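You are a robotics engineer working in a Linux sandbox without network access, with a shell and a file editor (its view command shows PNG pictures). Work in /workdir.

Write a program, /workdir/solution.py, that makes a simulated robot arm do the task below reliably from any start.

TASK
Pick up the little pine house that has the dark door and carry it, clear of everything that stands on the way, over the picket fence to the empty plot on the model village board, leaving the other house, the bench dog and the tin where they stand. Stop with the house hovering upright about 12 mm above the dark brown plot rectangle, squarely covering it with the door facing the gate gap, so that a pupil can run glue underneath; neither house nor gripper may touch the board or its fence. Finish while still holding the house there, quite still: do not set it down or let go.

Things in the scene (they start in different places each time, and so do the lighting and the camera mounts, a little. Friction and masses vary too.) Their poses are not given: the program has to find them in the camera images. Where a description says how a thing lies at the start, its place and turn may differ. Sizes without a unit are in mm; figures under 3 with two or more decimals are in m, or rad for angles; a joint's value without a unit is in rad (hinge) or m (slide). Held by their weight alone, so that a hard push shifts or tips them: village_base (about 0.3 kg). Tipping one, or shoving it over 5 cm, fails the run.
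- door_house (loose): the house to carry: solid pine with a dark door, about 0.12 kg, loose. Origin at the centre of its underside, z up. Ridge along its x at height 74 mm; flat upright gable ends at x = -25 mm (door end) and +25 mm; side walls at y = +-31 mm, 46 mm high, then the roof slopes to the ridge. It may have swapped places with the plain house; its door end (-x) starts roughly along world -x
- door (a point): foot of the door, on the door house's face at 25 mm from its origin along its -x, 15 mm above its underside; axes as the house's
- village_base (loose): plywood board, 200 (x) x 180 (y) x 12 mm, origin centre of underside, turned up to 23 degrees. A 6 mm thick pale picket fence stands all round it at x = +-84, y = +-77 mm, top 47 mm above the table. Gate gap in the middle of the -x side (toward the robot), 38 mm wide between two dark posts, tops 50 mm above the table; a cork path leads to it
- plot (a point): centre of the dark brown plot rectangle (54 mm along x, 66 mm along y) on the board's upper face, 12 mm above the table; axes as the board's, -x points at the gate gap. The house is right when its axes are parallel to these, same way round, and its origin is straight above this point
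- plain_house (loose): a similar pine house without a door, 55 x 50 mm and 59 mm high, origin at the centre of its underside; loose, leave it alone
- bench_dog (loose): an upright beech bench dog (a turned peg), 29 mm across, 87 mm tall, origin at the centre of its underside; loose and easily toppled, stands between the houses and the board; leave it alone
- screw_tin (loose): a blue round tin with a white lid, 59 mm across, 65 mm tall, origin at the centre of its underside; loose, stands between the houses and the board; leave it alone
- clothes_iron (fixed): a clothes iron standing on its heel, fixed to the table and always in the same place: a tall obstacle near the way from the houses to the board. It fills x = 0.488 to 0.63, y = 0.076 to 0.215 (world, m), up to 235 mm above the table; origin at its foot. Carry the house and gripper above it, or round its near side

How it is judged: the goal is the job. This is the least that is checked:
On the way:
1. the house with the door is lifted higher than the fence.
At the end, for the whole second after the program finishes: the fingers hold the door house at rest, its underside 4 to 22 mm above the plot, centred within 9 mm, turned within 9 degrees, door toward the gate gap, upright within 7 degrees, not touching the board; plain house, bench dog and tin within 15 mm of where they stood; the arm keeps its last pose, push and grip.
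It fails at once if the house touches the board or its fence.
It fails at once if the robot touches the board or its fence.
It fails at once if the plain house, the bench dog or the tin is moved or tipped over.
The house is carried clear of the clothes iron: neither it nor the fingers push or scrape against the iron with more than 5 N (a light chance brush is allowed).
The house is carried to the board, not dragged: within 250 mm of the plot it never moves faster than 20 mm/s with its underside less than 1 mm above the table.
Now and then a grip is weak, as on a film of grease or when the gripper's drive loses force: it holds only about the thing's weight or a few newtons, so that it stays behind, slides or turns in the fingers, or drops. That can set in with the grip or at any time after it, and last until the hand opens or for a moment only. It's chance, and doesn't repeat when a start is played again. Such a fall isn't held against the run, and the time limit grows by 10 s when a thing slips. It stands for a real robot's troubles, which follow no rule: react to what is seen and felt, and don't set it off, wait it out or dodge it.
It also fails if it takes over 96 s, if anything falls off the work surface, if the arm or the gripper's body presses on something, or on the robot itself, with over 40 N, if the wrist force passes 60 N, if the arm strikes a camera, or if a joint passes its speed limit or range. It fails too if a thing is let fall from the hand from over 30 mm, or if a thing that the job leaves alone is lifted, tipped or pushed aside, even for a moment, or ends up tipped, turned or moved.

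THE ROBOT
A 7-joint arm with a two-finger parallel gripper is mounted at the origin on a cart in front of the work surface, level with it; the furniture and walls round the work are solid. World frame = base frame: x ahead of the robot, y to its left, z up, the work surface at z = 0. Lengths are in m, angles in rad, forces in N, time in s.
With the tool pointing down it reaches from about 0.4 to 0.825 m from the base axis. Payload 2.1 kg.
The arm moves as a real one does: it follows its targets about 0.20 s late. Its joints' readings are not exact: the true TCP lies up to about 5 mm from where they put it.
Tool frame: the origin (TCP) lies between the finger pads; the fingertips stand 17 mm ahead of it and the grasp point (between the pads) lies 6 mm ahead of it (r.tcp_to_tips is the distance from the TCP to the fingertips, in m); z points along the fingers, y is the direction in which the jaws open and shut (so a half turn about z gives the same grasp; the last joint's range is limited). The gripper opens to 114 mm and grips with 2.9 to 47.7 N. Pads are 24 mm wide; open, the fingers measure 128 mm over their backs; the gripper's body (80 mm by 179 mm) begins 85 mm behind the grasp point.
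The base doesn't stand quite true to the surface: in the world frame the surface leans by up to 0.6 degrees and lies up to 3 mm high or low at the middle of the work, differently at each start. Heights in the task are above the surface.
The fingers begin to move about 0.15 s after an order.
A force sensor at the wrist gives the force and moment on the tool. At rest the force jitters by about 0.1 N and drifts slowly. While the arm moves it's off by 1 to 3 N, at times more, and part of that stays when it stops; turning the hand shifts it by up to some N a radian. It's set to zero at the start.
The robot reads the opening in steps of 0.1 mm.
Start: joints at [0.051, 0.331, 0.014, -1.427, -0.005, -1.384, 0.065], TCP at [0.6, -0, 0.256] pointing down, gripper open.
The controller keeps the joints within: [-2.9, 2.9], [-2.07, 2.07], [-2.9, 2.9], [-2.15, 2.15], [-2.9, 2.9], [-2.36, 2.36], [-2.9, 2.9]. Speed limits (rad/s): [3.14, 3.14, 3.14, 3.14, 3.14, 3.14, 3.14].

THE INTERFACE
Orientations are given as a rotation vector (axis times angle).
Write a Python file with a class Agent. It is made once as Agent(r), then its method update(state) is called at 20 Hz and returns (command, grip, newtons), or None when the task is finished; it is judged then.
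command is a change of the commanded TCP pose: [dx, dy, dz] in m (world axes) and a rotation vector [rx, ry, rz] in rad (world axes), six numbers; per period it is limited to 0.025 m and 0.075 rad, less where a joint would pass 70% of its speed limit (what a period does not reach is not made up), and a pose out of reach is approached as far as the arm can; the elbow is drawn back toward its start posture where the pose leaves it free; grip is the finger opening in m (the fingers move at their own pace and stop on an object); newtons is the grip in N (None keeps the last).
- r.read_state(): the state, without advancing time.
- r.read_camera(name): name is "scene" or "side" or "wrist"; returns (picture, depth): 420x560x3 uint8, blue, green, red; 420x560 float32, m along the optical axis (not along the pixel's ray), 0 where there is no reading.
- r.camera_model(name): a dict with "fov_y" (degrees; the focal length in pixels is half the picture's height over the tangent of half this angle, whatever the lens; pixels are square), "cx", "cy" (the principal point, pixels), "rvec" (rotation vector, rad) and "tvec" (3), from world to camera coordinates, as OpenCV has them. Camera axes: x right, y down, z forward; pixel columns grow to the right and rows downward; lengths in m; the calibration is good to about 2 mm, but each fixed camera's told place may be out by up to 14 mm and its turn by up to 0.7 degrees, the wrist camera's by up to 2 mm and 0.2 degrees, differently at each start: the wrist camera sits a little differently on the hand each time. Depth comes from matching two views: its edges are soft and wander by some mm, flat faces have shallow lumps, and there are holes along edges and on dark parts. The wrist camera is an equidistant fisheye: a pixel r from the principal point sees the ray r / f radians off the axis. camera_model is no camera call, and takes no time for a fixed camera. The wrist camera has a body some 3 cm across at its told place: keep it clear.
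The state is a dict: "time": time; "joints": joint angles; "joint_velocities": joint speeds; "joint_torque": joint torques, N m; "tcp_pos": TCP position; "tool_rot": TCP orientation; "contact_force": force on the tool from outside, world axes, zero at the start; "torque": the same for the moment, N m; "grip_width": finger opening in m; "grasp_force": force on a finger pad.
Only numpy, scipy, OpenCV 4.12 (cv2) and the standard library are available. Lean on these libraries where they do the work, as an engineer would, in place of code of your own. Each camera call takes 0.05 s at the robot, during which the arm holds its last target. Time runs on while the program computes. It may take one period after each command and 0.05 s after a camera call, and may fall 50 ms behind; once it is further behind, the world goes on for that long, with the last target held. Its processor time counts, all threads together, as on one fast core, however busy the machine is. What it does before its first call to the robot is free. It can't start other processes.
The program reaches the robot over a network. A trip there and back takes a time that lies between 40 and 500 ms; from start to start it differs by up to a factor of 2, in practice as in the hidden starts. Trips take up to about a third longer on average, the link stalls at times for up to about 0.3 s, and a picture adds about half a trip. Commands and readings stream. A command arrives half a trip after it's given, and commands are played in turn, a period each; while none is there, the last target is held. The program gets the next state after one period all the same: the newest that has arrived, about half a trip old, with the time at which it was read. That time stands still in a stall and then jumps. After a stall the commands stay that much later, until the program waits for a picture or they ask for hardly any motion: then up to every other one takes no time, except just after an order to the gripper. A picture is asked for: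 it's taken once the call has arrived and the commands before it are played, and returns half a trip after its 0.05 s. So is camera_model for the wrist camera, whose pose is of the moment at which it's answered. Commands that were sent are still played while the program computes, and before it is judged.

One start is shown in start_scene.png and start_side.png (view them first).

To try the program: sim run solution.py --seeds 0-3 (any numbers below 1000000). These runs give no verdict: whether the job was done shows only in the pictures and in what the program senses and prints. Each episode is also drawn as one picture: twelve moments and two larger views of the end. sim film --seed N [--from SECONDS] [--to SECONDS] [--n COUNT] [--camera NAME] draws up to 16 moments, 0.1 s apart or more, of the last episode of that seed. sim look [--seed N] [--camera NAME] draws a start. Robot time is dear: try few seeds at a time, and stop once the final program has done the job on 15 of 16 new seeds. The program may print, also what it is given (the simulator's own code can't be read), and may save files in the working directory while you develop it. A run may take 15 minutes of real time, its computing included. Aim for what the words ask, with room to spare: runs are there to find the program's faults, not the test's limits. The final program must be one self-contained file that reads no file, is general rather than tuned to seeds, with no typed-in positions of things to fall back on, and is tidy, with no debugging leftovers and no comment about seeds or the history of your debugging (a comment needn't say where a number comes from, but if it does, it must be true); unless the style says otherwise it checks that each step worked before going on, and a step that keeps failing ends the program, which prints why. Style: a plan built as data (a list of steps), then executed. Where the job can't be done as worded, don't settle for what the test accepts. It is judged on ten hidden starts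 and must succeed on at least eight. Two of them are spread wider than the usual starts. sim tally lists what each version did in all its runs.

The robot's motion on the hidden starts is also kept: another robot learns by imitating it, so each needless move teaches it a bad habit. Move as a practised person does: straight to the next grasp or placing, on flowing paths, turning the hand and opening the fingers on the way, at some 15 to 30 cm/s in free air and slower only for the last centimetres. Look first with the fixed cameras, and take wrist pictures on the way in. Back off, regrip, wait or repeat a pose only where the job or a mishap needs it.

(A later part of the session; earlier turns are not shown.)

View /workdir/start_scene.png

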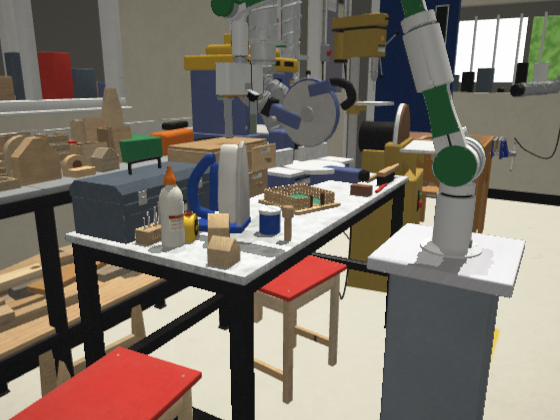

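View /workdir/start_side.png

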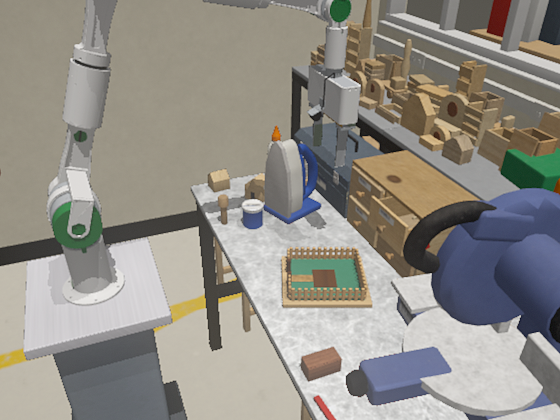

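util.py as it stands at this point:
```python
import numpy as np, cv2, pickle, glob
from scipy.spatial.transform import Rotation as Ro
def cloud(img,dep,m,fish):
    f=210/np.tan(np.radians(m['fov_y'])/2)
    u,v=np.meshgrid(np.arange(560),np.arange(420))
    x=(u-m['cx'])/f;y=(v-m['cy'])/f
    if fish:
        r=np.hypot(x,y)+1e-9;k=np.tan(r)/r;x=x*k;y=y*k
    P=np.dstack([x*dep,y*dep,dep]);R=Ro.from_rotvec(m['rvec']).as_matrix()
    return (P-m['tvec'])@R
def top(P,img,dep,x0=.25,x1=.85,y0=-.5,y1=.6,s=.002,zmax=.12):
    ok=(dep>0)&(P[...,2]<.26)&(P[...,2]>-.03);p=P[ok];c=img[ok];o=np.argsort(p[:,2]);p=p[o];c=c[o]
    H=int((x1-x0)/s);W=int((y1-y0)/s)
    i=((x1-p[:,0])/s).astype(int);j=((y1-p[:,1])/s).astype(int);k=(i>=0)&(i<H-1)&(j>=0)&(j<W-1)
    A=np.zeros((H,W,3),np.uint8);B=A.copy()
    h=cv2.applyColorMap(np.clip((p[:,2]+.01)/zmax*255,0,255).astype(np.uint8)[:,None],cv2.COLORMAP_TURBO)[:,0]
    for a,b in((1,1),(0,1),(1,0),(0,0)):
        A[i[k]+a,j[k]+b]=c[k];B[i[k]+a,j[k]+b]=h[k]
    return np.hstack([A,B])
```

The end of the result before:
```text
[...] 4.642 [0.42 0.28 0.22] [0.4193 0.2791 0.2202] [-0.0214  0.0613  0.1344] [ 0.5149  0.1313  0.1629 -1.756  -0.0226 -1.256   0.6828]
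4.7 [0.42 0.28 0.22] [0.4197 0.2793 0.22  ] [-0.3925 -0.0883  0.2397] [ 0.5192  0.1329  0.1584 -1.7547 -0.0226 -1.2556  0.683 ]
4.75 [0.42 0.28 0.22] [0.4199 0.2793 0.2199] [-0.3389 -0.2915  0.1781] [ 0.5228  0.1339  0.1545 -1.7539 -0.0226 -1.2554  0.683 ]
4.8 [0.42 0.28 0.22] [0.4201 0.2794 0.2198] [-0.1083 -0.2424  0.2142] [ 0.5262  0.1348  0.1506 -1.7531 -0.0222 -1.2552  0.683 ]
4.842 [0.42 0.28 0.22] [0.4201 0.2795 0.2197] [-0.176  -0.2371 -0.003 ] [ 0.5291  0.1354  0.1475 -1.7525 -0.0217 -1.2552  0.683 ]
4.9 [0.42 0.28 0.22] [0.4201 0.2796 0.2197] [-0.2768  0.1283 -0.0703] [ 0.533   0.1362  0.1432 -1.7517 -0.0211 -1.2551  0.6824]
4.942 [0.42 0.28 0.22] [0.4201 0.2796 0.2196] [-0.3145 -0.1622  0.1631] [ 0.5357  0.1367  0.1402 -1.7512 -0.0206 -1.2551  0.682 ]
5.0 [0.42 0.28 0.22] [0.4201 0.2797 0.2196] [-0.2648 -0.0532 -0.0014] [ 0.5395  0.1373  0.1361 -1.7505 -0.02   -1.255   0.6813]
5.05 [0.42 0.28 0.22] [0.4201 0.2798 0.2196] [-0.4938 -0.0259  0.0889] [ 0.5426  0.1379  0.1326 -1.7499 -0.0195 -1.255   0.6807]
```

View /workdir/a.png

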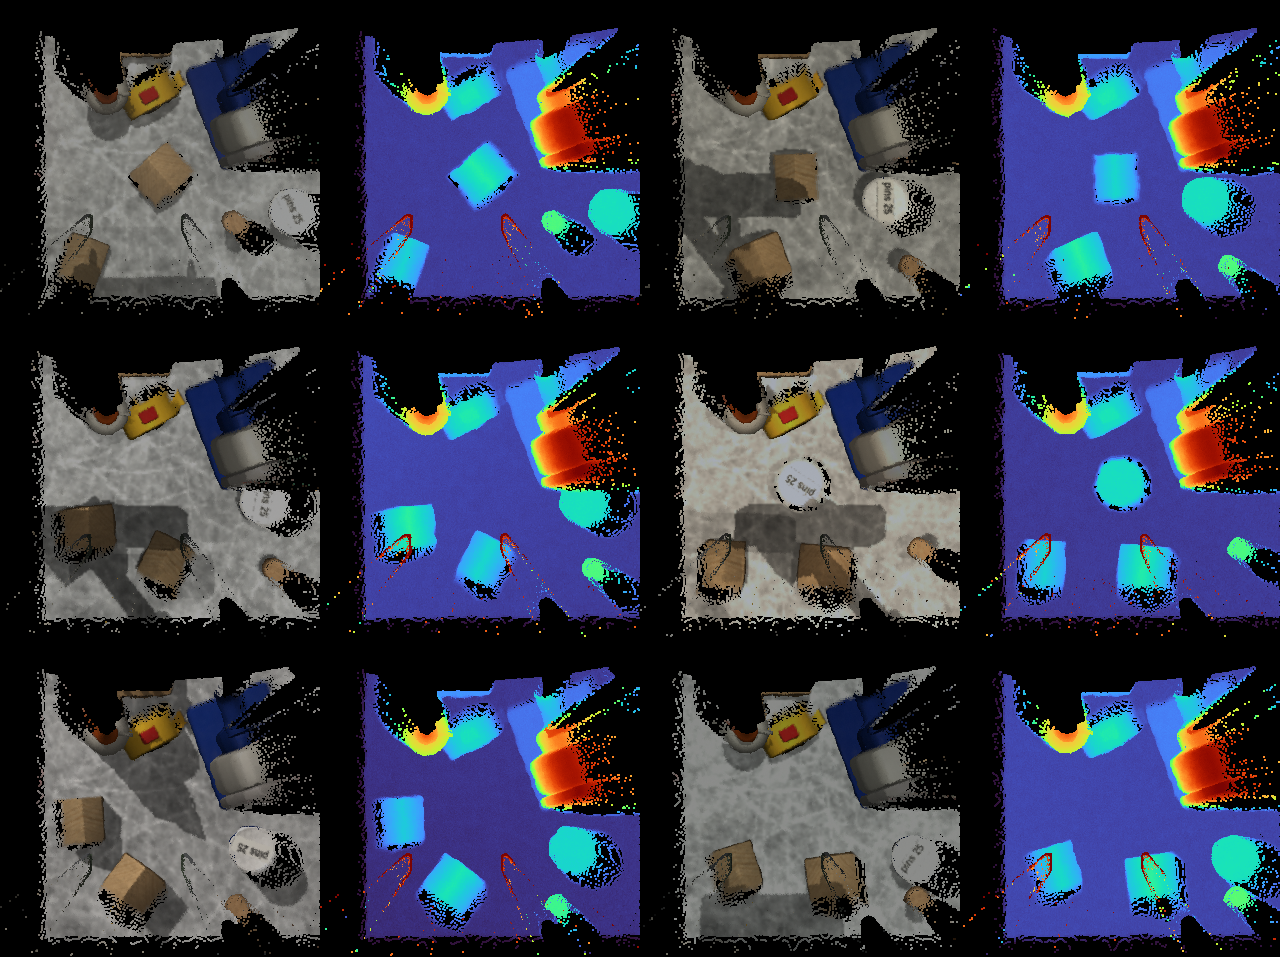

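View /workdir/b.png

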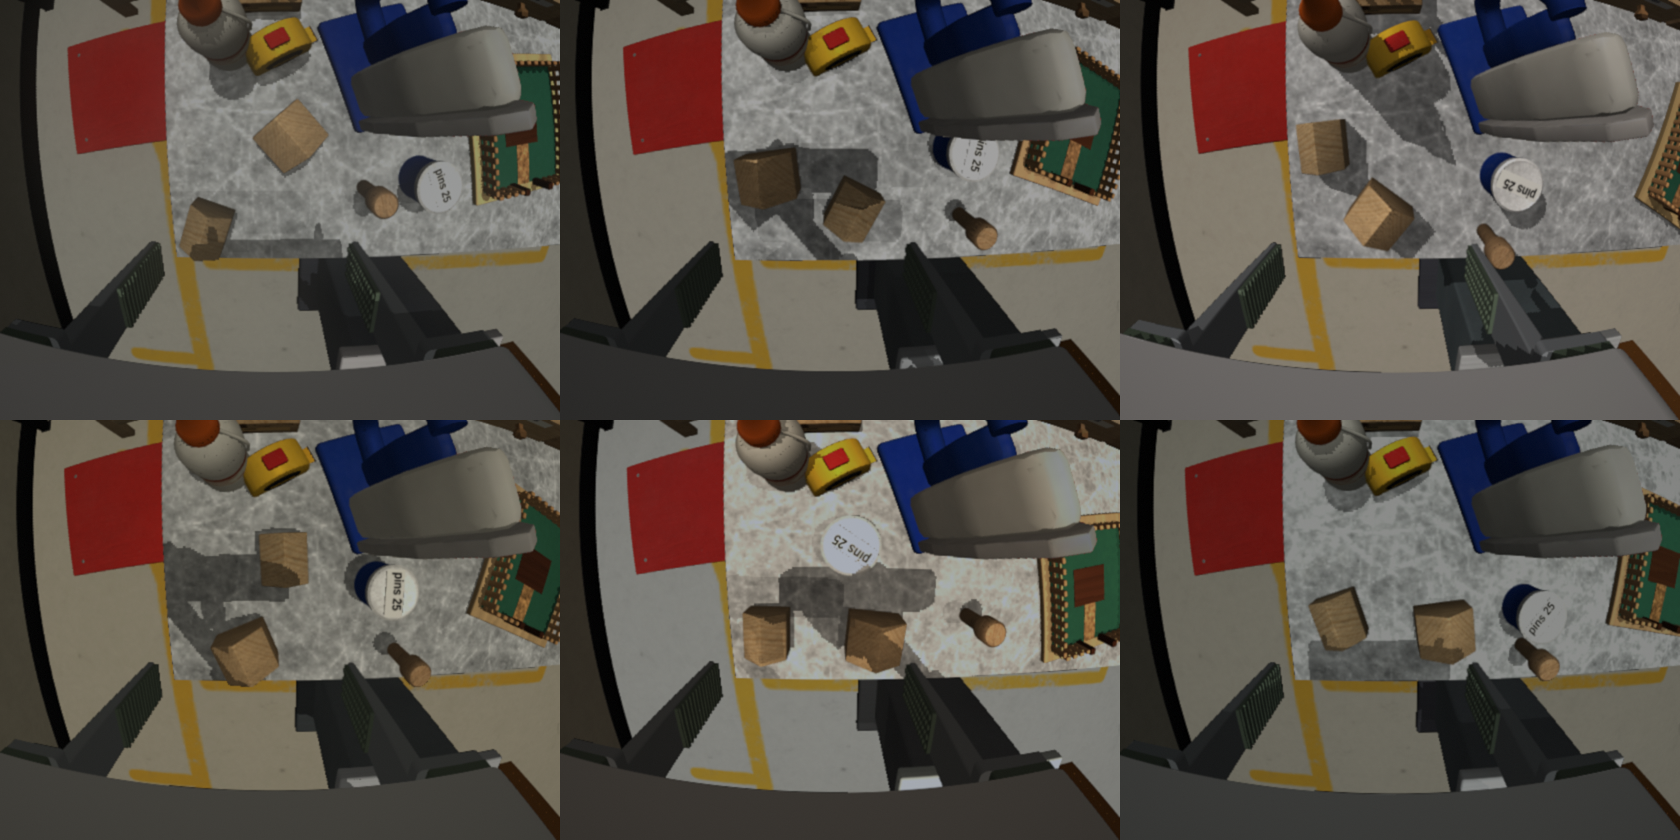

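```bash
cd /workdir; cat > v4.py <<'E'
from util import *
np.set_printoptions(precision=3,suppress=True,linewidth=200)
o=[]
for f in sorted(glob.glob('d/*'))+sorted(glob.glob('e/*')):
    d=pickle.load(open(f,'rb'));row=[]
    for n,sl in(('side',np.s_[170:330,190:410]),('wrist',np.s_[150:310,280:500])):
        im=d[n][0][0][sl].astype(float)+3
        rg=np.log(im[...,2]/im[...,1])
        row+= [d[n][0][0][sl],cv2.applyColorMap(np.clip((rg+.2)/1*255,0,255).astype(np.uint8),cv2.COLORMAP_TURBO)]
    o.append(np.hstack(row))
cv2.imwrite('a.png',np.hstack([np.vstack(o[:6]),np.vstack(o[6:])]))
d=pickle.load(open('e/423474.pkl','rb'))
(im,de),m=d['w2'];P=cloud(im,de,m,1);T=Ro.from_rotvec(d['st2']['tool_rot']).as_matrix();Q=(P-d['st2']['tcp_pos'])@T
g=np.hypot(*np.gradient(de));q=Q[(de>0)&(Q[...,2]<.03)&(g<.004)&(abs(Q[...,0])<.05)]
for z in np.arange(-.11,.03,.01):
    k=q[(q[:,2]>z)&(q[:,2]<z+.01)&(q[:,1]<0)]
    if len(k):print(round(z,2),len(k),np.percentile(k[:,0],[1,99]),np.percentile(k[:,1],[1,99]))
E
python3 v4.py
```

View /workdir/a.png

View /workdir/pics/film_12_6.png

```text
-0.11 4128 [0.02  0.023] [-0.074 -0.   ]
-0.1 614 [0.012 0.02 ] [-0.085 -0.058]
-0.09 332 [0.002 0.017] [-0.085 -0.059]
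-0.08 581 [-0.007  0.011] [-0.067 -0.059]
-0.07 621 [-0.011  0.011] [-0.065 -0.06 ]
-0.06 449 [-0.012  0.011] [-0.066 -0.059]
-0.05 580 [-0.011  0.011] [-0.064 -0.057]
-0.04 293 [-0.011  0.012] [-0.064 -0.057]
-0.03 340 [-0.011  0.011] [-0.064 -0.057]
-0.02 220 [-0.01   0.011] [-0.063 -0.057]
-0.01 167 [-0.009  0.01 ] [-0.062 -0.056]
-0.0 131 [-0.01   0.011] [-0.061 -0.057]
0.01 5 [-0.006  0.01 ] [-0.061 -0.058]
0.02 2 [-0.007 -0.007] [-0.061 -0.061]
```

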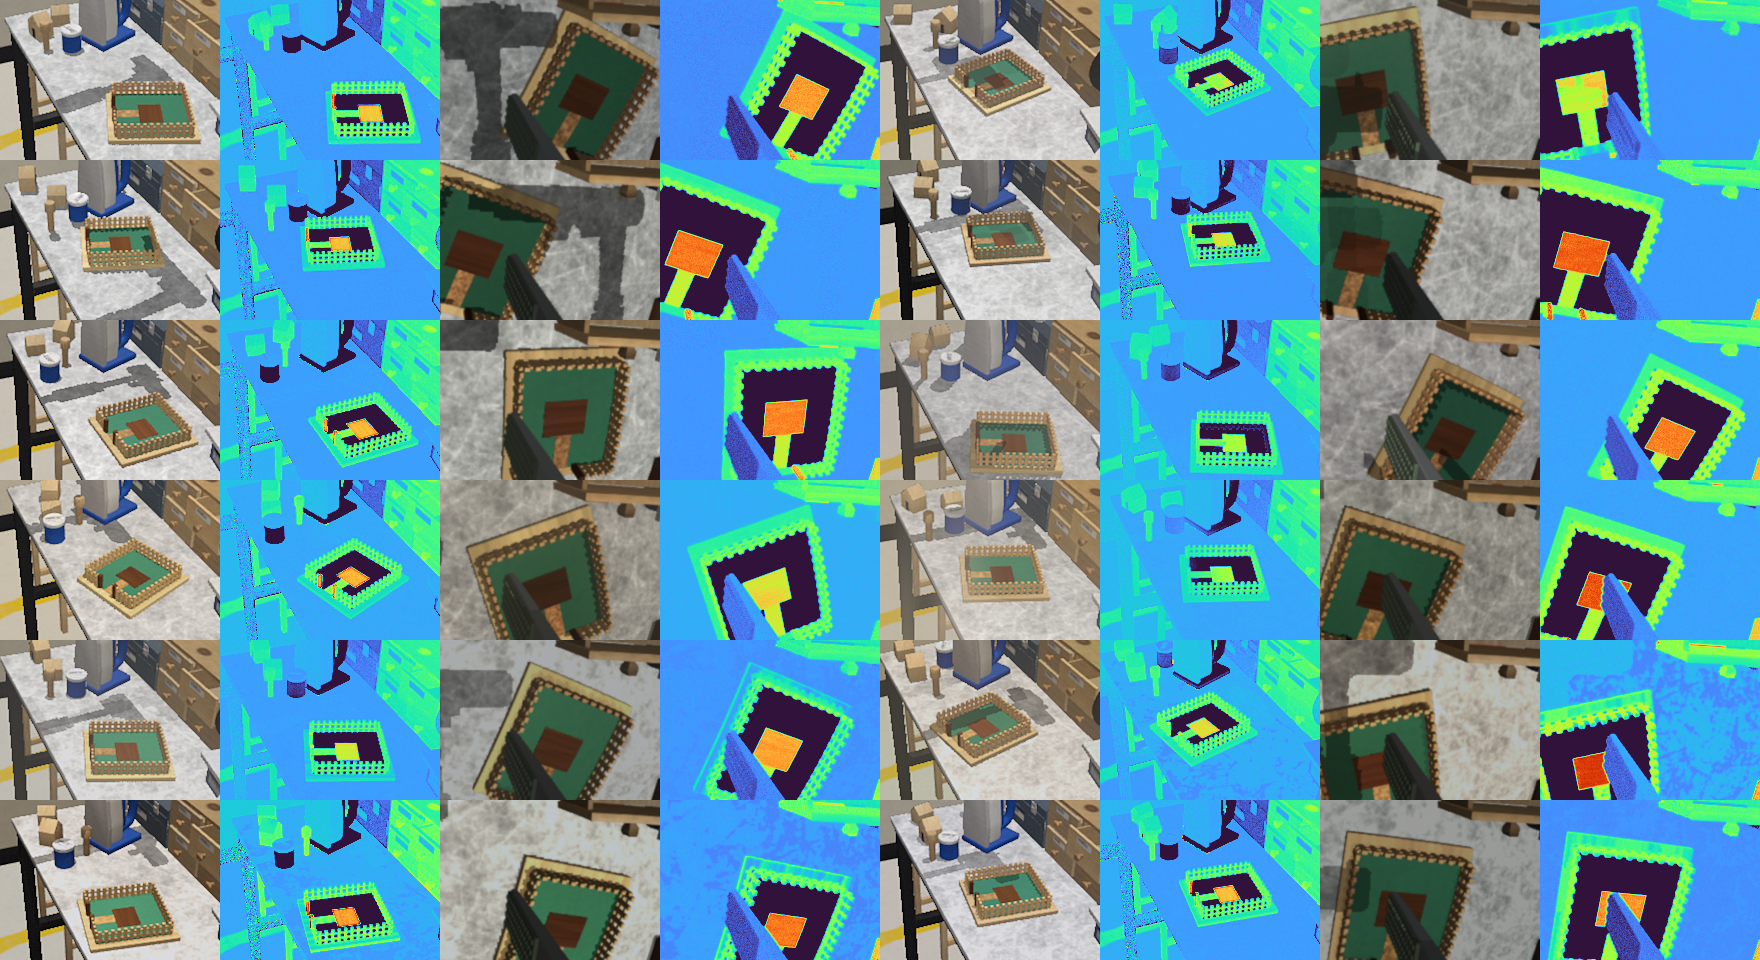

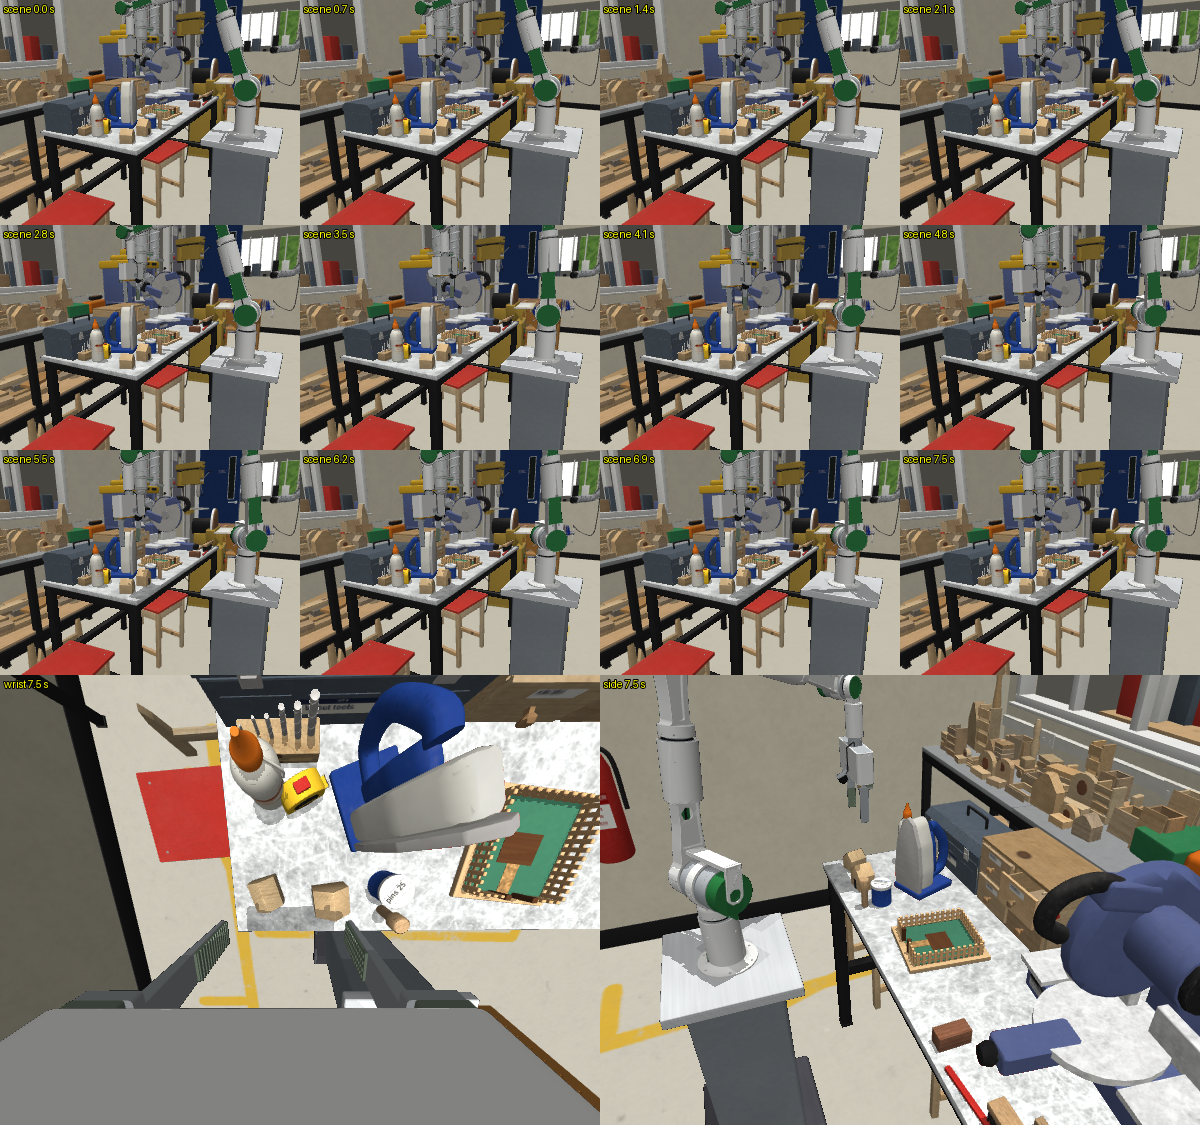

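```bash
cd /workdir; cat > solution.py <<'E'
"""Carry the pine house with the door over the fence and hold it above its plot.

The fixed cameras give the rough places of the house and the plot. A wrist picture
over the house gives its pose and the room round it; another over the board gives the
plot and how the house sits in the fingers. Poses are 4x4 matrices; units are m, rad, s.
"""
from collections import namedtuple

import cv2
import numpy as np
from scipy import ndimage
from scipy.optimize import least_squares
from scipy.spatial.transform import Rotation

# The things.
HALF_LENGTH, HALF_WIDTH, EAVES, RIDGE = 0.025, 0.031, 0.046, 0.074
PLAIN_RIDGE, DOG_TOP, BOARD_TOP = 0.059, 0.087, 0.012
PLOT_HALF = np.array([0.027, 0.033])
IRON_LOW, IRON_HIGH = np.array([0.488, 0.076, 0.0]), np.array([0.63, 0.215, 0.235])
WORK_LOW, WORK_HIGH = np.array([0.30, -0.45]), np.array([0.70, 0.45])

# The job.
HOVER = 0.012
GRASP_HEIGHT = 0.032        # of the grasp point above the house's underside
GRASP_AHEAD = 0.006         # of the grasp point ahead of the TCP
JAW_ROOM = 0.010            # between each open pad and the house
GRIP_FORCE = 30.0
LOOK_HEIGHT = 0.19          # of the TCP for the picture of the house
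LANE_X = IRON_LOW[0] - 0.075    # the way round the iron's near side
BUMP_FORCE = 12.0
MAX_TRIES = 4

# The motion.
PERIOD = 0.05
FAST, SLOW, ACCELERATION, TURN_RATE = 0.28, 0.05, 0.7, 1.0
SETTLE_PERIODS = 6


class StepFailed(Exception):
    """A step did not work; the plan says where to take it up again."""


# ---------------------------------------------------------------- geometry

def pose(position=(0, 0, 0), rotvec=(0, 0, 0)):
    matrix = np.eye(4)
    matrix[:3, :3] = Rotation.from_rotvec(rotvec).as_matrix()
    matrix[:3, 3] = position
    return matrix


def transform(frame, points):
    return points @ frame[:3, :3].T + frame[:3, 3]


def local(frame, points):
    return (points - frame[:3, 3]) @ frame[:3, :3]


def turn_between(a, b):
    """The rotation vector, in world axes, that turns pose a into pose b."""
    return Rotation.from_matrix(b[:3, :3] @ a[:3, :3].T).as_rotvec()


def gap_between(a, b):
    """The distance and the angle between two poses."""
    return np.linalg.norm(b[:3, 3] - a[:3, 3]), np.linalg.norm(turn_between(a, b))


def yaw_of(frame):
    return np.arctan2(frame[1, 0], frame[0, 0])


def moved_to(frame, position):
    result = frame.copy()
    result[:3, 3] = position
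    return result


def pointing_down(position, yaw=0.0):
    return pose(position, (0, 0, yaw)) @ pose(rotvec=(np.pi, 0, 0))


def box_distance(points, low, high):
    """Signed distance of points from an axis-aligned box."""
    beyond = np.maximum(low - points, points - high)
    return np.linalg.norm(np.maximum(beyond, 0), axis=-1) + np.minimum(beyond.max(axis=-1), 0)


def house_faces():
    """The outward normals and the offsets of the house's seven faces."""
    roof = np.array([0, RIDGE - EAVES, HALF_WIDTH]) / np.hypot(RIDGE - EAVES, HALF_WIDTH)
    normals = np.array([[1, 0, 0], [-1, 0, 0], [0, 1, 0], [0, -1, 0], [0, 0, -1],
                        roof, roof * [1, -1, 1]])
    return normals, np.array([HALF_LENGTH] * 2 + [HALF_WIDTH] * 2 + [0] + [roof[2] * RIDGE] * 2)


HOUSE_NORMALS, HOUSE_OFFSETS = house_faces()


def house_distance(house, points):
    """How far points lie outside (+) or inside (-) the faces of the house."""
    return (local(house, points) @ HOUSE_NORMALS.T - HOUSE_OFFSETS).max(axis=-1)


def hand_boxes(opening):
    """Boxes in the tool frame that hold the fingers, body, wrist and camera."""
    inner, outer = opening / 2, opening / 2 + 0.008
    return np.array([[[-0.012, inner, -0.079], [0.012, outer, 0.017]],
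                     [[-0.012, -outer, -0.079], [0.012, -inner, 0.017]],
                     [[-0.040, -0.090, -0.200], [0.040, 0.090, -0.079]],
                     [[-0.050, -0.050, -0.350], [0.050, 0.050, -0.200]],
                     [[0.040, -0.010, -0.200], [0.105, 0.035, -0.140]]])


def hand_clearance(tool, opening, obstacles):
    points = local(tool, obstacles)
    return min(box_distance(points, low, high).min() for low, high in hand_boxes(opening))


def iron_points():
    axes = [np.linspace(low, high, 14) for low, high in zip(IRON_LOW, IRON_HIGH)]
    return np.stack(np.meshgrid(*axes), axis=-1).reshape(-1, 3)


# ---------------------------------------------------------------- pictures

class Lens:
    """A camera's mapping between pixels and rays."""

    def __init__(self, model, fisheye=False, shape=(420, 560)):
        self.focal = shape[0] / 2 / np.tan(np.radians(model["fov_y"]) / 2)
        self.centre = np.array([model["cx"], model["cy"]])
        self.fisheye = fisheye
        self.told_pose = np.linalg.inv(pose(model["tvec"], model["rvec"]))
        xy = (np.dstack(np.indices(shape)[::-1]) - self.centre) / self.focal
        if fisheye:
            angle = np.linalg.norm(xy, axis=2, keepdims=True) + 1e-9
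            xy *= np.tan(angle) / angle
        self.rays = np.dstack([xy, np.ones(shape)]).astype(np.float32)

    def pixels(self, points):
        xy = points[..., :2] / points[..., 2:]
        if self.fisheye:
            radius = np.linalg.norm(xy, axis=-1, keepdims=True) + 1e-9
            xy = xy * np.arctan(radius) / radius
        return (xy * self.focal + self.centre).astype(np.float32)


class View:
    """A picture as world points with colour classes, and the table as it shows there."""

    def __init__(self, picture, depth, lens, camera):
        self.lens, self.camera, self.depth = lens, camera, depth
        self.points = transform(camera.astype(np.float32), lens.rays * depth[..., None])
        hue, saturation, _ = cv2.split(cv2.cvtColor(picture, cv2.COLOR_BGR2HSV))
        self.redness = np.log((picture[..., 2] + np.float32(3)) / (picture[..., 1] + np.float32(3)))
        self.wood = (hue >= 7) & (hue <= 24) & (saturation > 60) & (depth > 0)
        self.green = (hue >= 50) & (hue <= 90) & (saturation > 50) & (self.redness < -0.15)
        x, y = self.points[..., 0], self.points[..., 1]
        self.in_work = ((depth > 0) & (x > WORK_LOW[0]) & (x < WORK_HIGH[0])
                        & (y > WORK_LOW[1]) & (y < WORK_HIGH[1]))
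        self.table = self.fit_table(self.in_work & (saturation < 50))
        self.height = (self.points - self.table[:3, 3].astype(np.float32)) @ self.table[:3, 2].astype(np.float32)

    def fit_table(self, grey):
        """A frame on the table's surface, with z along its normal."""
        points = self.points[grey & (np.abs(self.points[..., 2]) < 0.04)]
        if len(points) < 300:
            raise StepFailed("the table is not in view")
        points = points[::1 + len(points) // 3000].astype(float)
        terms = np.c_[points[:, :2], np.ones(len(points))]
        plane = np.array([0, 0, np.median(points[:, 2])])
        for band in (0.012, 0.007, 0.004, 0.003):
            near = np.abs(terms @ plane - points[:, 2]) < band
            plane = np.linalg.lstsq(terms[near], points[near, 2], rcond=None)[0]
        return pose((0, 0, plane[2]), (plane[1], -plane[0], 0))

    def solid(self):
        """Pixels that lie on a surface rather than on the smear along a depth edge."""
        kernel = np.ones((3, 3), np.uint8)
        step = cv2.morphologyEx(self.depth, cv2.MORPH_GRADIENT, kernel)
        return (self.depth > 0) & (step < 9 * self.depth / self.lens.focal + 0.002)

    def on_table(self, xy, yaw, height=0.0):
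        return self.table @ pose((xy[0], xy[1], height), (0, 0, yaw))

    def sample(self, image, points):
        """The values of an image at the pixels where a grid of world points shows."""
        pixels = self.lens.pixels(local(self.camera, points))
        return cv2.remap(image.astype(np.float32), pixels, None, cv2.INTER_LINEAR)


def work_cells(xy, size):
    """The grid cells of points in the work area, and the shape of that grid."""
    shape = np.ceil((WORK_HIGH - WORK_LOW) / size).astype(int)
    cells = np.clip(((xy - WORK_LOW) / size).astype(int), 0, shape - 1)
    return tuple(cells.T), tuple(shape)


def cell_centres(cells, size):
    return WORK_LOW + (np.asarray(cells) + 0.5) * size


# ---------------------------------------------------------------- perception

def rough_house_places(view, plot):
    """Likely places of the door house, best first: broad wood as tall as its roof."""
    size = 0.005
    keep = view.wood & view.in_work & view.solid()
    xy, height = local(view.table, view.points[keep])[:, :2], view.height[keep]
    vote = np.select([height > RIDGE + 0.004, height > EAVES, height > 0.02], [-4.0, 1.0, 0.3])
    vote[np.linalg.norm(xy - plot[:2, 3], axis=1) < 0.16] = 0
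    cells, shape = work_cells(xy, size)
    votes = np.zeros(shape)
    np.add.at(votes, cells, vote * view.depth[keep] ** 2)
    votes = ndimage.gaussian_filter(votes, 0.018 / size)
    peaks = np.argwhere((votes == ndimage.maximum_filter(votes, 11)) & (votes > 0.15 * votes.max()))
    if votes.max() <= 0:
        raise StepFailed("no house is in view")
    places = cell_centres(sorted(peaks, key=lambda peak: -votes[tuple(peak)]), size)
    away = places - view.camera[:2, 3]      # the camera sees only the near faces
    return list(places + 0.015 * away / np.linalg.norm(away, axis=1, keepdims=True))


def fit_house(points, guess, free):
    """Fit the house's faces to points, freeing the chosen ones of (x, y, z, rx, ry, rz)."""
    points = points[::1 + len(points) // 700].astype(float)
    middle = pose((0, 0, GRASP_HEIGHT))

    def placed(values):
        change = np.zeros(6)
        change[free] = values
        return guess @ middle @ pose(change[:3], change[3:] / HALF_WIDTH) @ np.linalg.inv(middle)

    def misfit(values):
        return np.r_[house_distance(placed(values), points), 0.1 * values]

    values = np.zeros(len(free))
    for scale in (0.004, 0.001):
        values = least_squares(misfit, values, loss="cauchy", f_scale=scale, x_scale=0.01,
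                               ftol=1e-3, max_nfev=15).x
    house = placed(values)
    return house, np.mean(np.abs(house_distance(house, points)) < 0.002)


def centre_on_roof(house, points):
    """Shift the house along its ridge to the middle of the points on its roof."""
    inside = local(house, points)
    roof = np.abs((inside @ HOUSE_NORMALS[5:].T - HOUSE_OFFSETS[5:]).max(axis=1)) < 0.002
    if roof.sum() < 50:
        return house, 0.0
    low, high = np.percentile(inside[roof, 0], [2, 98])
    return house @ pose(((low + high) / 2, 0, 0)), (high - low) / 0.96


def find_standing_house(view):
    """The door house's pose from above, by its ridge, which tops the plain house's."""
    wood = view.wood & view.in_work & view.solid()
    count, labels = cv2.connectedComponents((wood & (view.height > PLAIN_RIDGE + 0.004)).astype(np.uint8))
    best, best_share = None, 0.6
    for label in np.flatnonzero(np.bincount(labels.ravel(), minlength=count)[1:] > 150) + 1:
        ridge = local(view.table, view.points[labels == label])
        if abs(np.percentile(ridge[:, 2], 97) - RIDGE) > 0.007:
            continue
        centre = ridge[:, :2].mean(axis=0)
        along = np.linalg.eigh(np.cov(ridge[:, :2].T))[1][:, 1]
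        guess = view.on_table(centre, np.arctan2(along[1], along[0]))
        points = view.points[wood & (view.height > 0.015)]
        points = points[house_distance(guess, points) < 0.010]
        house, share = fit_house(points, guess, [0, 1, 2, 5])
        house, length = centre_on_roof(house, points)
        if share > best_share and abs(length - 2 * HALF_LENGTH) < 0.012:
            best, best_share = house, share
    if best is not None and best[0, 0] < 0:
        best = best @ pose(rotvec=(0, 0, np.pi))
    return best


def find_held_house(view, tool, expected):
    """The house's pose in the fingers, or None if it is not there."""
    points = view.points[view.wood & view.solid() & (view.height > BOARD_TOP + 0.008)]
    points = points[house_distance(expected, points) < 0.03]
    points = points[np.abs(local(tool, points)[:, 1]) < HALF_WIDTH + 0.006]
    if len(points) < 500:
        return None
    house, share = fit_house(points, expected, [0, 1, 2, 3, 4, 5])
    return centre_on_roof(house, points)[0] if share > 0.7 else None


def board_level(view):
    """The place of the board's green field and its height above the table."""
    field = view.green & view.in_work & (np.abs(view.height - BOARD_TOP) < 0.012)
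    if field.sum() < 200:
        raise StepFailed("the board is not in view")
    return np.median(local(view.table, view.points[field]), axis=0)


def find_plot(view):
    """The plot's pose: a brown rectangle of known size with green round it."""
    size, reach, rim = 0.001, 110, 0.010
    field = board_level(view)
    offsets = np.dstack(np.mgrid[-reach:reach + 1, -reach:reach + 1]) * size
    grid = transform(view.table, np.dstack([offsets, np.zeros(offsets.shape[:2])]) + field)
    raised = (view.depth > 0) & (view.height > field[2] + 0.010)
    seen = view.sample(~ndimage.binary_dilation(raised, iterations=2), grid) > 0.99
    redness = view.sample(view.redness, grid)
    brown, green = seen & (redness > 0.12), seen & (redness < -0.12)

    def outside(xy, x, y, yaw):
        turned = (xy - [x, y]) @ pose(rotvec=(0, 0, yaw))[:2, :2]
        return (np.abs(turned) - PLOT_HALF).max(axis=-1)

    evidence = (brown.astype(np.float32) - green)[::2, ::2]
    window = offsets[reach - 56:reach + 57:2, reach - 56:reach + 57:2]
    matches = []
    for yaw in np.radians(np.arange(-40, 41, 5)):
        distance = outside(window, 0, 0, yaw)
        template = np.select([distance < 0, distance < rim], [1, -1.3]).astype(np.float32)
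        score = cv2.filter2D(evidence, -1, template, borderType=cv2.BORDER_CONSTANT)
        row, column = np.unravel_index(score.argmax(), score.shape)
        matches.append((score.max(), *offsets[2 * row, 2 * column], yaw))
    guess = max(matches)[1:]

    # The outline runs where the colour is half way between the plot's and the field's.
    inner = brown & (outside(offsets, *guess) < 0)
    if inner.sum() < 400:
        raise StepFailed("the plot is not in view")
    level = (np.median(redness[inner]) + np.median(redness[green])) / 2
    outline = cv2.morphologyEx((redness > level).astype(np.uint8), cv2.MORPH_GRADIENT,
                               cv2.getStructuringElement(cv2.MORPH_CROSS, (3, 3)))
    edge = offsets[(outline > 0) & seen & (np.abs(outside(offsets, *guess)) < 0.005)]
    if len(edge) < 100:
        raise StepFailed("the plot's outline is not in view")
    x, y, yaw = least_squares(lambda values: outside(edge, *values), guess, loss="cauchy",
                              f_scale=0.001, x_scale=[0.001, 0.001, 0.03]).x
    return view.on_table(field[:2] + [x, y], yaw, field[2])


def find_obstacles(view, tool, house):
    """Points filling everything that stands near the house, from its top downward."""
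    size = 0.004
    in_hand = (view.depth > 0) & (local(tool.astype(np.float32), view.points)[..., 2] < 0.03) \
        & (np.abs(local(tool.astype(np.float32), view.points)[..., :2]) < [0.03, 0.1]).all(axis=2)
    keep = view.in_work & view.solid() & (view.height > 0.012) & (view.depth > 0.1)
    points = view.points[keep & ~ndimage.binary_dilation(in_hand, iterations=5)]
    points = points[(house_distance(house, points) > 0.008)
                    & (np.linalg.norm(points[:, :2] - house[:2, 3], axis=1) < 0.2)]
    on_iron = (box_distance(points, IRON_LOW, IRON_HIGH) < 0) & (points[:, 2] > 0.11)
    points[on_iron, 2] = IRON_HIGH[2]      # its tip may be out of the picture
    cells, shape = work_cells(points[:, :2], size)
    tops, counts = np.zeros(shape), np.zeros(shape)
    np.maximum.at(tops, cells, points[:, 2])
    np.add.at(counts, cells, 1)
    cells = np.argwhere(counts >= 3)
    tops = np.c_[cell_centres(cells, size), tops[tuple(cells.T)]]
    columns = np.vstack([tops - [0, 0, drop] for drop in np.arange(0, IRON_HIGH[2], 0.02)])
    return np.vstack([columns[columns[:, 2] > 0], iron_points()[:1]])


# ---------------------------------------------------------------- planning

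Grasp = namedtuple("Grasp", "tool width")    # the tool's pose in the house's frame


def choose_grasp(house, plot, obstacles, tool):
    """The grasp that needs least turning among those with room at both ends of the job."""
    iron, options = iron_points(), []
    for quarter, width in ((0, 2 * HALF_WIDTH), (1, 2 * HALF_LENGTH), (-1, 2 * HALF_LENGTH)):
        for lean in (0.0, 0.2, -0.2, 0.4, -0.4):
            grasp = (pointing_down((0, 0, GRASP_HEIGHT), quarter * np.pi / 2)
                     @ pose(rotvec=(0, lean, 0)) @ pose((0, 0, -GRASP_AHEAD)))
            effort = 0.004 * gap_between(tool, house @ grasp)[1] + 0.012 * abs(lean)
            options.append((effort, Grasp(grasp, width)))
    ample, best = 0.018, (-np.inf, None, None)
    for effort, grasp in sorted(options, key=lambda option: option[0]):
        if ample - effort < best[0]:
            break
        room = min(ample, hand_clearance(house @ grasp.tool, grasp.width + 2 * JAW_ROOM, obstacles),
                   hand_clearance(plot @ pose((0, 0, HOVER)) @ grasp.tool, grasp.width, iron) + 0.01)
        if room - effort > best[0]:
            best = (room - effort, room, grasp)
    if best[1] < 0.002:
        raise StepFailed("there is no room for the hand round the house")
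    return best[2]


def round_iron(start, end, height):
    """The corners, at a given height, of the way round the iron's near side."""
    low, high = IRON_LOW[1] - 0.03, IRON_HIGH[1] + 0.01
    corners = []
    for y in (low, high) if end[1] > start[1] else (high, low):
        if min(start[1], end[1]) < y < max(start[1], end[1]):
            if np.interp(y, *zip(*sorted([(start[1], start[0]), (end[1], end[0])]))) > LANE_X:
                corners.append(np.array([LANE_X, y, height]))
                start = corners[-1]
    return corners


def carry_height(tool_in_house, opening):
    """A TCP height that keeps the house above the bench dog and the hand's body above the iron."""
    body = np.stack(np.meshgrid(*hand_boxes(opening)[2].T), axis=-1).reshape(-1, 3)
    body_bottom = transform(tool_in_house, body)[:, 2].min()
    return tool_in_house[2, 3] + max(DOG_TOP + 0.04, IRON_HIGH[2] + 0.015 - body_bottom)


def rounded_path(corners, radius):
    """Closely spaced points along a polyline with rounded corners."""
    points, blend = [corners[0]], np.linspace(0, 1, 25)[:, None]
    for before, corner, after in zip(corners, corners[1:], corners[2:]):
        ends = [corner + (other - corner) * min(0.5, radius / (np.linalg.norm(other - corner) + 1e-9))
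                for other in (before, after)]
        points.extend((1 - blend) ** 2 * ends[0] + 2 * blend * (1 - blend) * corner + blend ** 2 * ends[1])
    points = np.array(points + [corners[-1]])
    along = np.r_[0, np.cumsum(np.linalg.norm(np.diff(points, axis=0), axis=1))]
    even = np.linspace(0, along[-1], 300)
    return np.column_stack([np.interp(even, along, axis) for axis in points.T]), along[-1]


def trajectory(start, goal, via=(), radius=0.05, turn_after=0.0, turn_before=0.0, gentle=0.0):
    """Poses, a period apart, of one flowing move.

    The hand turns between `turn_after` from the path's start and `turn_before` from its
    end, and goes slowly over the last stretch, `gentle` long.
    """
    points, length = rounded_path([start[:3, 3], *via, goal[:3, 3]], radius)
    length = max(length, 1e-4)
    along = np.linspace(0, length, len(points))
    step = along[1]
    if turn_after + turn_before > 0.8 * length:
        turn_after = turn_before = 0.0
    turn = turn_between(start, goal)
    phase = np.clip((along - turn_after) / (length - turn_after - turn_before), 0, 1)
    turned = phase ** 2 * (3 - 2 * phase)
    bend = np.linalg.norm(np.gradient(np.gradient(points, step, axis=0), step, axis=0), axis=1)
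    limit = np.minimum.reduce([np.where(along > length - gentle, SLOW, FAST),
                               np.sqrt(1.5 * ACCELERATION / (bend + 1e-6)),
                               TURN_RATE / (np.linalg.norm(turn) * np.gradient(turned, step) + 1e-6)])
    limit[[0, -1]] = 0
    speed = np.sqrt((limit ** 2 + 2 * ACCELERATION * np.abs(along[:, None] - along)).min(axis=1))
    times = np.r_[0, np.cumsum(2 * step / (speed[1:] + speed[:-1]))]
    ticks = np.arange(-1, np.ceil(times[-1] / PERIOD) + 3) * PERIOD
    reached = np.convolve(np.interp(ticks, times, along), np.ones(3) / 3, "valid")
    return [moved_to(pose(rotvec=turn * np.interp(s, along, turned)) @ start,
                     [np.interp(s, along, axis) for axis in points.T]) for s in reached]


# ---------------------------------------------------------------- the agent

Step = namedtuple("Step", "name on_failure")

PLAN = [
    Step("survey", on_failure="survey"),
    Step("reach_over_house", on_failure="survey"),
    Step("locate_house", on_failure="reach_over_house"),
    Step("grasp_house", on_failure="let_go"),
    Step("carry_to_board", on_failure="let_go"),
    Step("locate_plot", on_failure="let_go"),
    Step("lower_to_hover", on_failure="let_go"),
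    Step("check_hover", on_failure="lower_to_hover"),
]


class Agent:
    """Runs PLAN. Each step is a generator of commands that raises StepFailed on a fault."""

    def __init__(self, r):
        self.robot = r
        self.state = r.read_state()
        self.lenses = {name: Lens(r.camera_model(name), fisheye=name == "wrist")
                       for name in ("scene", "side", "wrist")}
        self.state = r.read_state()
        self.mount = np.linalg.inv(self.tool) @ self.lenses["wrist"].told_pose
        self.target = self.tool
        self.opening = self.state["grip_width"]
        self.commands = self.execute(PLAN)

    def update(self, state):
        self.state = state
        return next(self.commands, None)

    def execute(self, plan):
        try:
            for step in plan:
                yield from getattr(self, step.name)() or ()
        except StepFailed as fault:
            print(step.name, fault)

    # -- senses and motion

    @property
    def tool(self):
        return pose(self.state["tcp_pos"], self.state["tool_rot"])

    def look(self, name):
        picture, depth = self.robot.read_camera(name)
        self.state = self.robot.read_state()
        lens = self.lenses[name]
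        return View(picture, depth, lens, self.tool @ self.mount if name == "wrist" else lens.told_pose)

    def command(self, target):
        change = np.r_[target[:3, 3] - self.target[:3, 3], turn_between(self.target, target)]
        self.target = target
        return change, self.opening, GRIP_FORCE

    def move(self, goal, watch=None, settle=SETTLE_PERIODS, **shape):
        for target in trajectory(self.target, goal, **shape) + [goal] * settle:
            if watch:
                watch()
            yield self.command(target)

    def watch_hold(self):
        if abs(self.state["grip_width"] - self.grasp.width) > 0.005:
            raise StepFailed("the house has slipped from the fingers")

    # -- the steps

    def survey(self):
        self.plot = find_plot(self.look("side"))
        self.places = rough_house_places(self.look("scene"), self.plot)

    def reach_over_house(self):
        x, y = self.places.pop(0)
        start = self.target[:3, 3]
        goal = pointing_down((min(x - 0.01, LANE_X + 0.01), y, LOOK_HEIGHT))
        via = [np.array([LANE_X + 0.04, IRON_LOW[1], IRON_HIGH[2] + 0.06])]
        self.opening = 2 * (HALF_WIDTH + JAW_ROOM)
        yield from self.move(goal, via=via, radius=0.2)

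    def locate_house(self):
        view = self.look("wrist")
        self.house = find_standing_house(view)
        if self.house is None:
            raise StepFailed("the door house is not there")
        self.grasp = choose_grasp(self.house, self.plot, find_obstacles(view, self.tool, self.house), self.tool)

    def grasp_house(self):
        goal = self.house @ self.grasp.tool
        self.opening = self.grasp.width + 2 * JAW_ROOM
        above = goal[:3, 3] + [0, 0, 0.10]
        yield from self.move(goal, via=[above], radius=0.04, turn_before=0.06, gentle=0.012, settle=1)
        self.opening = 0.0
        widths = []
        for _ in range(60):
            yield self.command(goal)
            widths.append(self.state["grip_width"])
            if self.state["grasp_force"] > 1.0 and len(widths) > 3 and np.ptp(widths[-3:]) < 0.0003:
                break
        self.watch_hold()
        self.held = np.linalg.inv(self.tool) @ self.house

    def carry_to_board(self):
        tool_in_house = np.linalg.inv(self.held)
        height = carry_height(tool_in_house, self.grasp.width)
        goal = self.plot @ pose((-0.03, 0, 0)) @ tool_in_house
        goal[2, 3] = height
        top = np.r_[self.target[:2, 3], height]
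        via = [top] + round_iron(top, goal[:3, 3], height)
        yield from self.move(goal, self.watch_hold, via=via, turn_after=0.16)

    def locate_plot(self):
        view = self.look("wrist")
        house = find_held_house(view, self.tool, self.tool @ self.held)
        if house is None:
            raise StepFailed("the house is not in the fingers")
        self.held = np.linalg.inv(self.tool) @ house
        self.plot = find_plot(view)

    def lower_to_hover(self):
        goal = self.plot @ pose((0, 0, HOVER)) @ np.linalg.inv(self.held)
        via = [goal[:3, 3] + [0, 0, 0.07]]
        yield from self.move(goal, self.watch_hold, via=via, turn_before=0.04, gentle=0.012)

    def check_hover(self):
        view = self.look("wrist")
        house = find_held_house(view, self.tool, self.tool @ self.held)
        if house is None:
            raise StepFailed("the house is not in the fingers")
        self.held = np.linalg.inv(self.tool) @ house
E
cat > t1.py <<'E'
from util import *
import solution as S, time
np.set_printoptions(precision=4,suppress=True,linewidth=200)
def ps(T): return None if T is None else (T[:3,3],round(float(np.degrees(S.yaw_of(T))),1))
for f in sorted(glob.glob('d/*'))+sorted(glob.glob('e/*')):
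    d=pickle.load(open(f,'rb'));V={}
    for n in ('scene','side','wrist','w2'):
        if n in d:
            L=S.Lens(d[n][1],n[0]=='w');t=time.time();V[n]=S.View(*d[n][0],L,L.told_pose);tv=time.time()-t
    t=time.time();p=S.find_plot(V['side']);t1=time.time()
    print(f,'plot',ps(p),ps(S.find_plot(V['wrist'])),'t',round(tv,3),round(t1-t,3))
    print('   rough',S.rough_house_places(V['scene'],p))
    if 'w2' in V:
        t=time.time();h=S.find_standing_house(V['w2']);t1=time.time();tool=S.pose(d['st2']['tcp_pos'],d['st2']['tool_rot'])
        ob=S.find_obstacles(V['w2'],tool,h);t2=time.time();g=S.choose_grasp(h,p,ob,tool);t3=time.time()
        print('   house',ps(h),'above table',S.local(V['w2'].table,h[:3,3])[2],len(ob),g.width,g.tool[:3,2],S.hand_clearance(h@g.tool,g.width+.02,ob),np.diff([t,t1,t2,t3]))
E
OMP_NUM_THREADS=1 python3 t1.py
```

```text
d/p0_893.pkl plot (array([ 0.5028, -0.222 ,  0.0065]), -22.4) (array([ 0.509 , -0.2252,  0.022 ]), -22.5) t 0.007 0.04
   rough [array([0.3859, 0.2451]), array([0.4619, 0.2908]), array([0.5575, 0.2663]), array([0.6385, 0.3273])]
d/p1_899.pkl plot (array([ 0.5204, -0.06  ,  0.0249]), -18.8) (array([ 0.5157, -0.0645,  0.0148]), -19.4) t 0.008 0.037
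   rough [array([0.3767, 0.3606]), array([0.5627, 0.2815]), array([0.4363, 0.2304]), array([0.6436, 0.3424])]
d/p2_897.pkl plot (array([ 0.5173, -0.1978,  0.0039]), 3.4) (array([ 0.5107, -0.1977,  0.0161]), 3.3) t 0.007 0.036
   rough [array([ 0.7059, -0.215 ]), array([0.4871, 0.316 ]), array([0.3808, 0.255 ]), array([0.5776, 0.2764]), array([0.6585, 0.3373])]
d/p3_895.pkl plot (array([ 0.4969, -0.178 ,  0.0041]), 20.2) (array([ 0.4925, -0.1709,  0.0176]), 20.5) t 0.009 0.039
   rough [array([0.4413, 0.2854]), array([0.4052, 0.1696]), array([0.5674, 0.2812]), array([0.6584, 0.3372])]
d/p4_926.pkl plot (array([ 0.4862, -0.1833,  0.0097]), -19.7) (array([ 0.4914, -0.1841,  0.0195]), -19.6) t 0.008 0.038
   rough [array([0.4317, 0.3507]), array([0.4359, 0.2301]), array([0.5623, 0.2812]), array([0.6534, 0.3422])]
d/p5_929.pkl plot (array([ 0.4503, -0.1959,  0.016 ]), -9.5) (array([ 0.4556, -0.2014,  0.0116]), -10.6) t 0.007 0.035
   rough [array([0.4056, 0.2199]), array([0.4266, 0.3356]), array([ 0.7056, -0.2551]), array([0.5775, 0.2813]), array([0.6584, 0.3422]), array([0.4806, 0.1049])]
e/387693.pkl plot (array([ 0.5043, -0.0639,  0.0099]), 12.8) (array([ 0.5192, -0.0748,  0.0176]), 12.1) t 0.009 0.035
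   rough [array([0.4665, 0.2605]), array([0.3561, 0.3552]), array([0.5524, 0.2862]), array([0.6383, 0.3421]), array([ 0.6908, -0.2   ])]
   house (array([0.4839, 0.2492, 0.0056]), 41.7) above table 0.0006928678497061462 6379 0.05 [-0.     -0.3894 -0.9211] 0.005224680502805607 [0.0158 0.0206 0.0473]
e/402197.pkl plot (array([ 0.5092, -0.0642,  0.0172]), -12.8) (array([ 0.5187, -0.0721,  0.0167]), -13.1) t 0.008 0.044
   rough [array([0.427 , 0.3409]), array([0.386 , 0.2502]), array([0.5526, 0.2714]), array([0.6385, 0.3323])]
   house (array([0.4414, 0.3391, 0.0083]), 6.7) above table 0.0010929215956029085 3146 0.062 [ 0. -0. -1.] 0.023739247814930368 [0.0201 0.0203 0.004 ]
e/410347.pkl plot (array([ 0.4734, -0.2094,  0.0254]), -21.2) (array([ 0.4718, -0.2101,  0.0155]), -22.1) t 0.006 0.036
   rough [array([0.3862, 0.2953]), array([0.4623, 0.3511]), array([0.5675, 0.2714]), array([ 0.7059, -0.2199]), array([0.6485, 0.3373])]
   house (array([0.3951, 0.2817, 0.0009]), -36.9) above table 0.000865284019905691 4863 0.062 [ 0. -0. -1.] 0.017436529114507257 [0.0093 0.0186 0.0044]
e/411543.pkl plot (array([ 0.4844, -0.09  ,  0.0181]), -15.6) (array([ 0.487 , -0.1088,  0.0168]), -16.6) t 0.008 0.039
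   rough [array([0.366 , 0.3051]), array([0.4717, 0.2606]), array([0.5625, 0.2763]), array([ 0.7059, -0.2099]), array([0.6485, 0.3423]), array([0.3597, 0.1094])]
   house (array([0.3774, 0.2997, 0.0071]), 22.2) above table 0.0004800821457006754 2996 0.062 [ 0. -0. -1.] 0.046991692582802405 [0.0143 0.0207 0.0038]
e/423474.pkl plot (array([ 0.4621, -0.1223,  0.0148]), 13.0) (array([ 0.4639, -0.1005,  0.0164]), 12.9) t 0.007 0.042
   rough [array([0.3958, 0.225 ]), array([0.3966, 0.3456]), array([ 0.7057, -0.2651]), array([0.5675, 0.2764]), array([0.6585, 0.3373]), array([0.4252, 0.0897])]
   house (array([0.3931, 0.2204, 0.0048]), -5.6) above table 0.0008669922440007435 5468 0.062 [ 0.1987 -0.     -0.9801] 0.032686944238639756 [0.011  0.0229 0.0105]
e/439578.pkl plot (array([ 0.5026, -0.118 ,  0.0208]), -6.1) (array([ 0.4933, -0.1289,  0.0192]), -6.3) t 0.009 0.036
   rough [array([0.4105, 0.2198]), array([0.4264, 0.3355]), array([0.5774, 0.2812]), array([0.6633, 0.3421]), array([ 0.4027, -0.4166])]
   house (array([0.4046, 0.2104, 0.0086]), 8.0) above table 0.0008140373715733775 5846 0.062 [ 0.1987 -0.     -0.9801] 0.018628081809320424 [0.0108 0.023  0.0088]
```

```bash
cd /workdir; cat > k.py <<'E'
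from util import *
from scipy.optimize import least_squares
import solution as S
np.set_printoptions(precision=4,suppress=True,linewidth=200)
L=[s for f in glob.glob('e/*') for s,c in pickle.load(open(f,'rb'))['log']][::3]
def fk(q,p):
    P=S.pose
    return P((0,0,p[0]),(0,0,q[0]))@P(rotvec=(0,q[1],0))@P(rotvec=(0,0,q[2]))@P((p[4],0,p[1]),(0,-q[3],0))@P((p[5],0,p[2]),(0,0,q[4]))@P(rotvec=(0,-q[5],0))@P((p[6],0,p[3]),(0,0,q[6]+np.pi))
r=least_squares(lambda p:np.r_[np.concatenate([fk(s['joints'],p)[:3,3]-s['tcp_pos'] for s in L]),1e-4*p[4:]],[.3,.4,.4,.3,0,0,0])
print(r.x,abs(r.fun).max(),np.linalg.svd(r.jac)[1])
print(max(S.gap_between(fk(s['joints'],r.x),S.pose(s['tcp_pos'],s['tool_rot']))[1] for s in L))
d=pickle.load(open('e/423474.pkl','rb'));print(d['w2'][0][1][360:420:6,280])
E
python3 k.py
```

```text
[-2.5481  0.529   0.4396 -2.1546  0.0055 -0.2356  0.0542] 0.03855156089858818 [22.0524 19.0899  1.2368  1.2131  0.4004  0.3227  0.0311]
9.990149483921192e-16
[1.3243 1.3293 0.0833 0.0736 0.0722 0.071  0.0667 0.0675 0.0645 0.0616]
```

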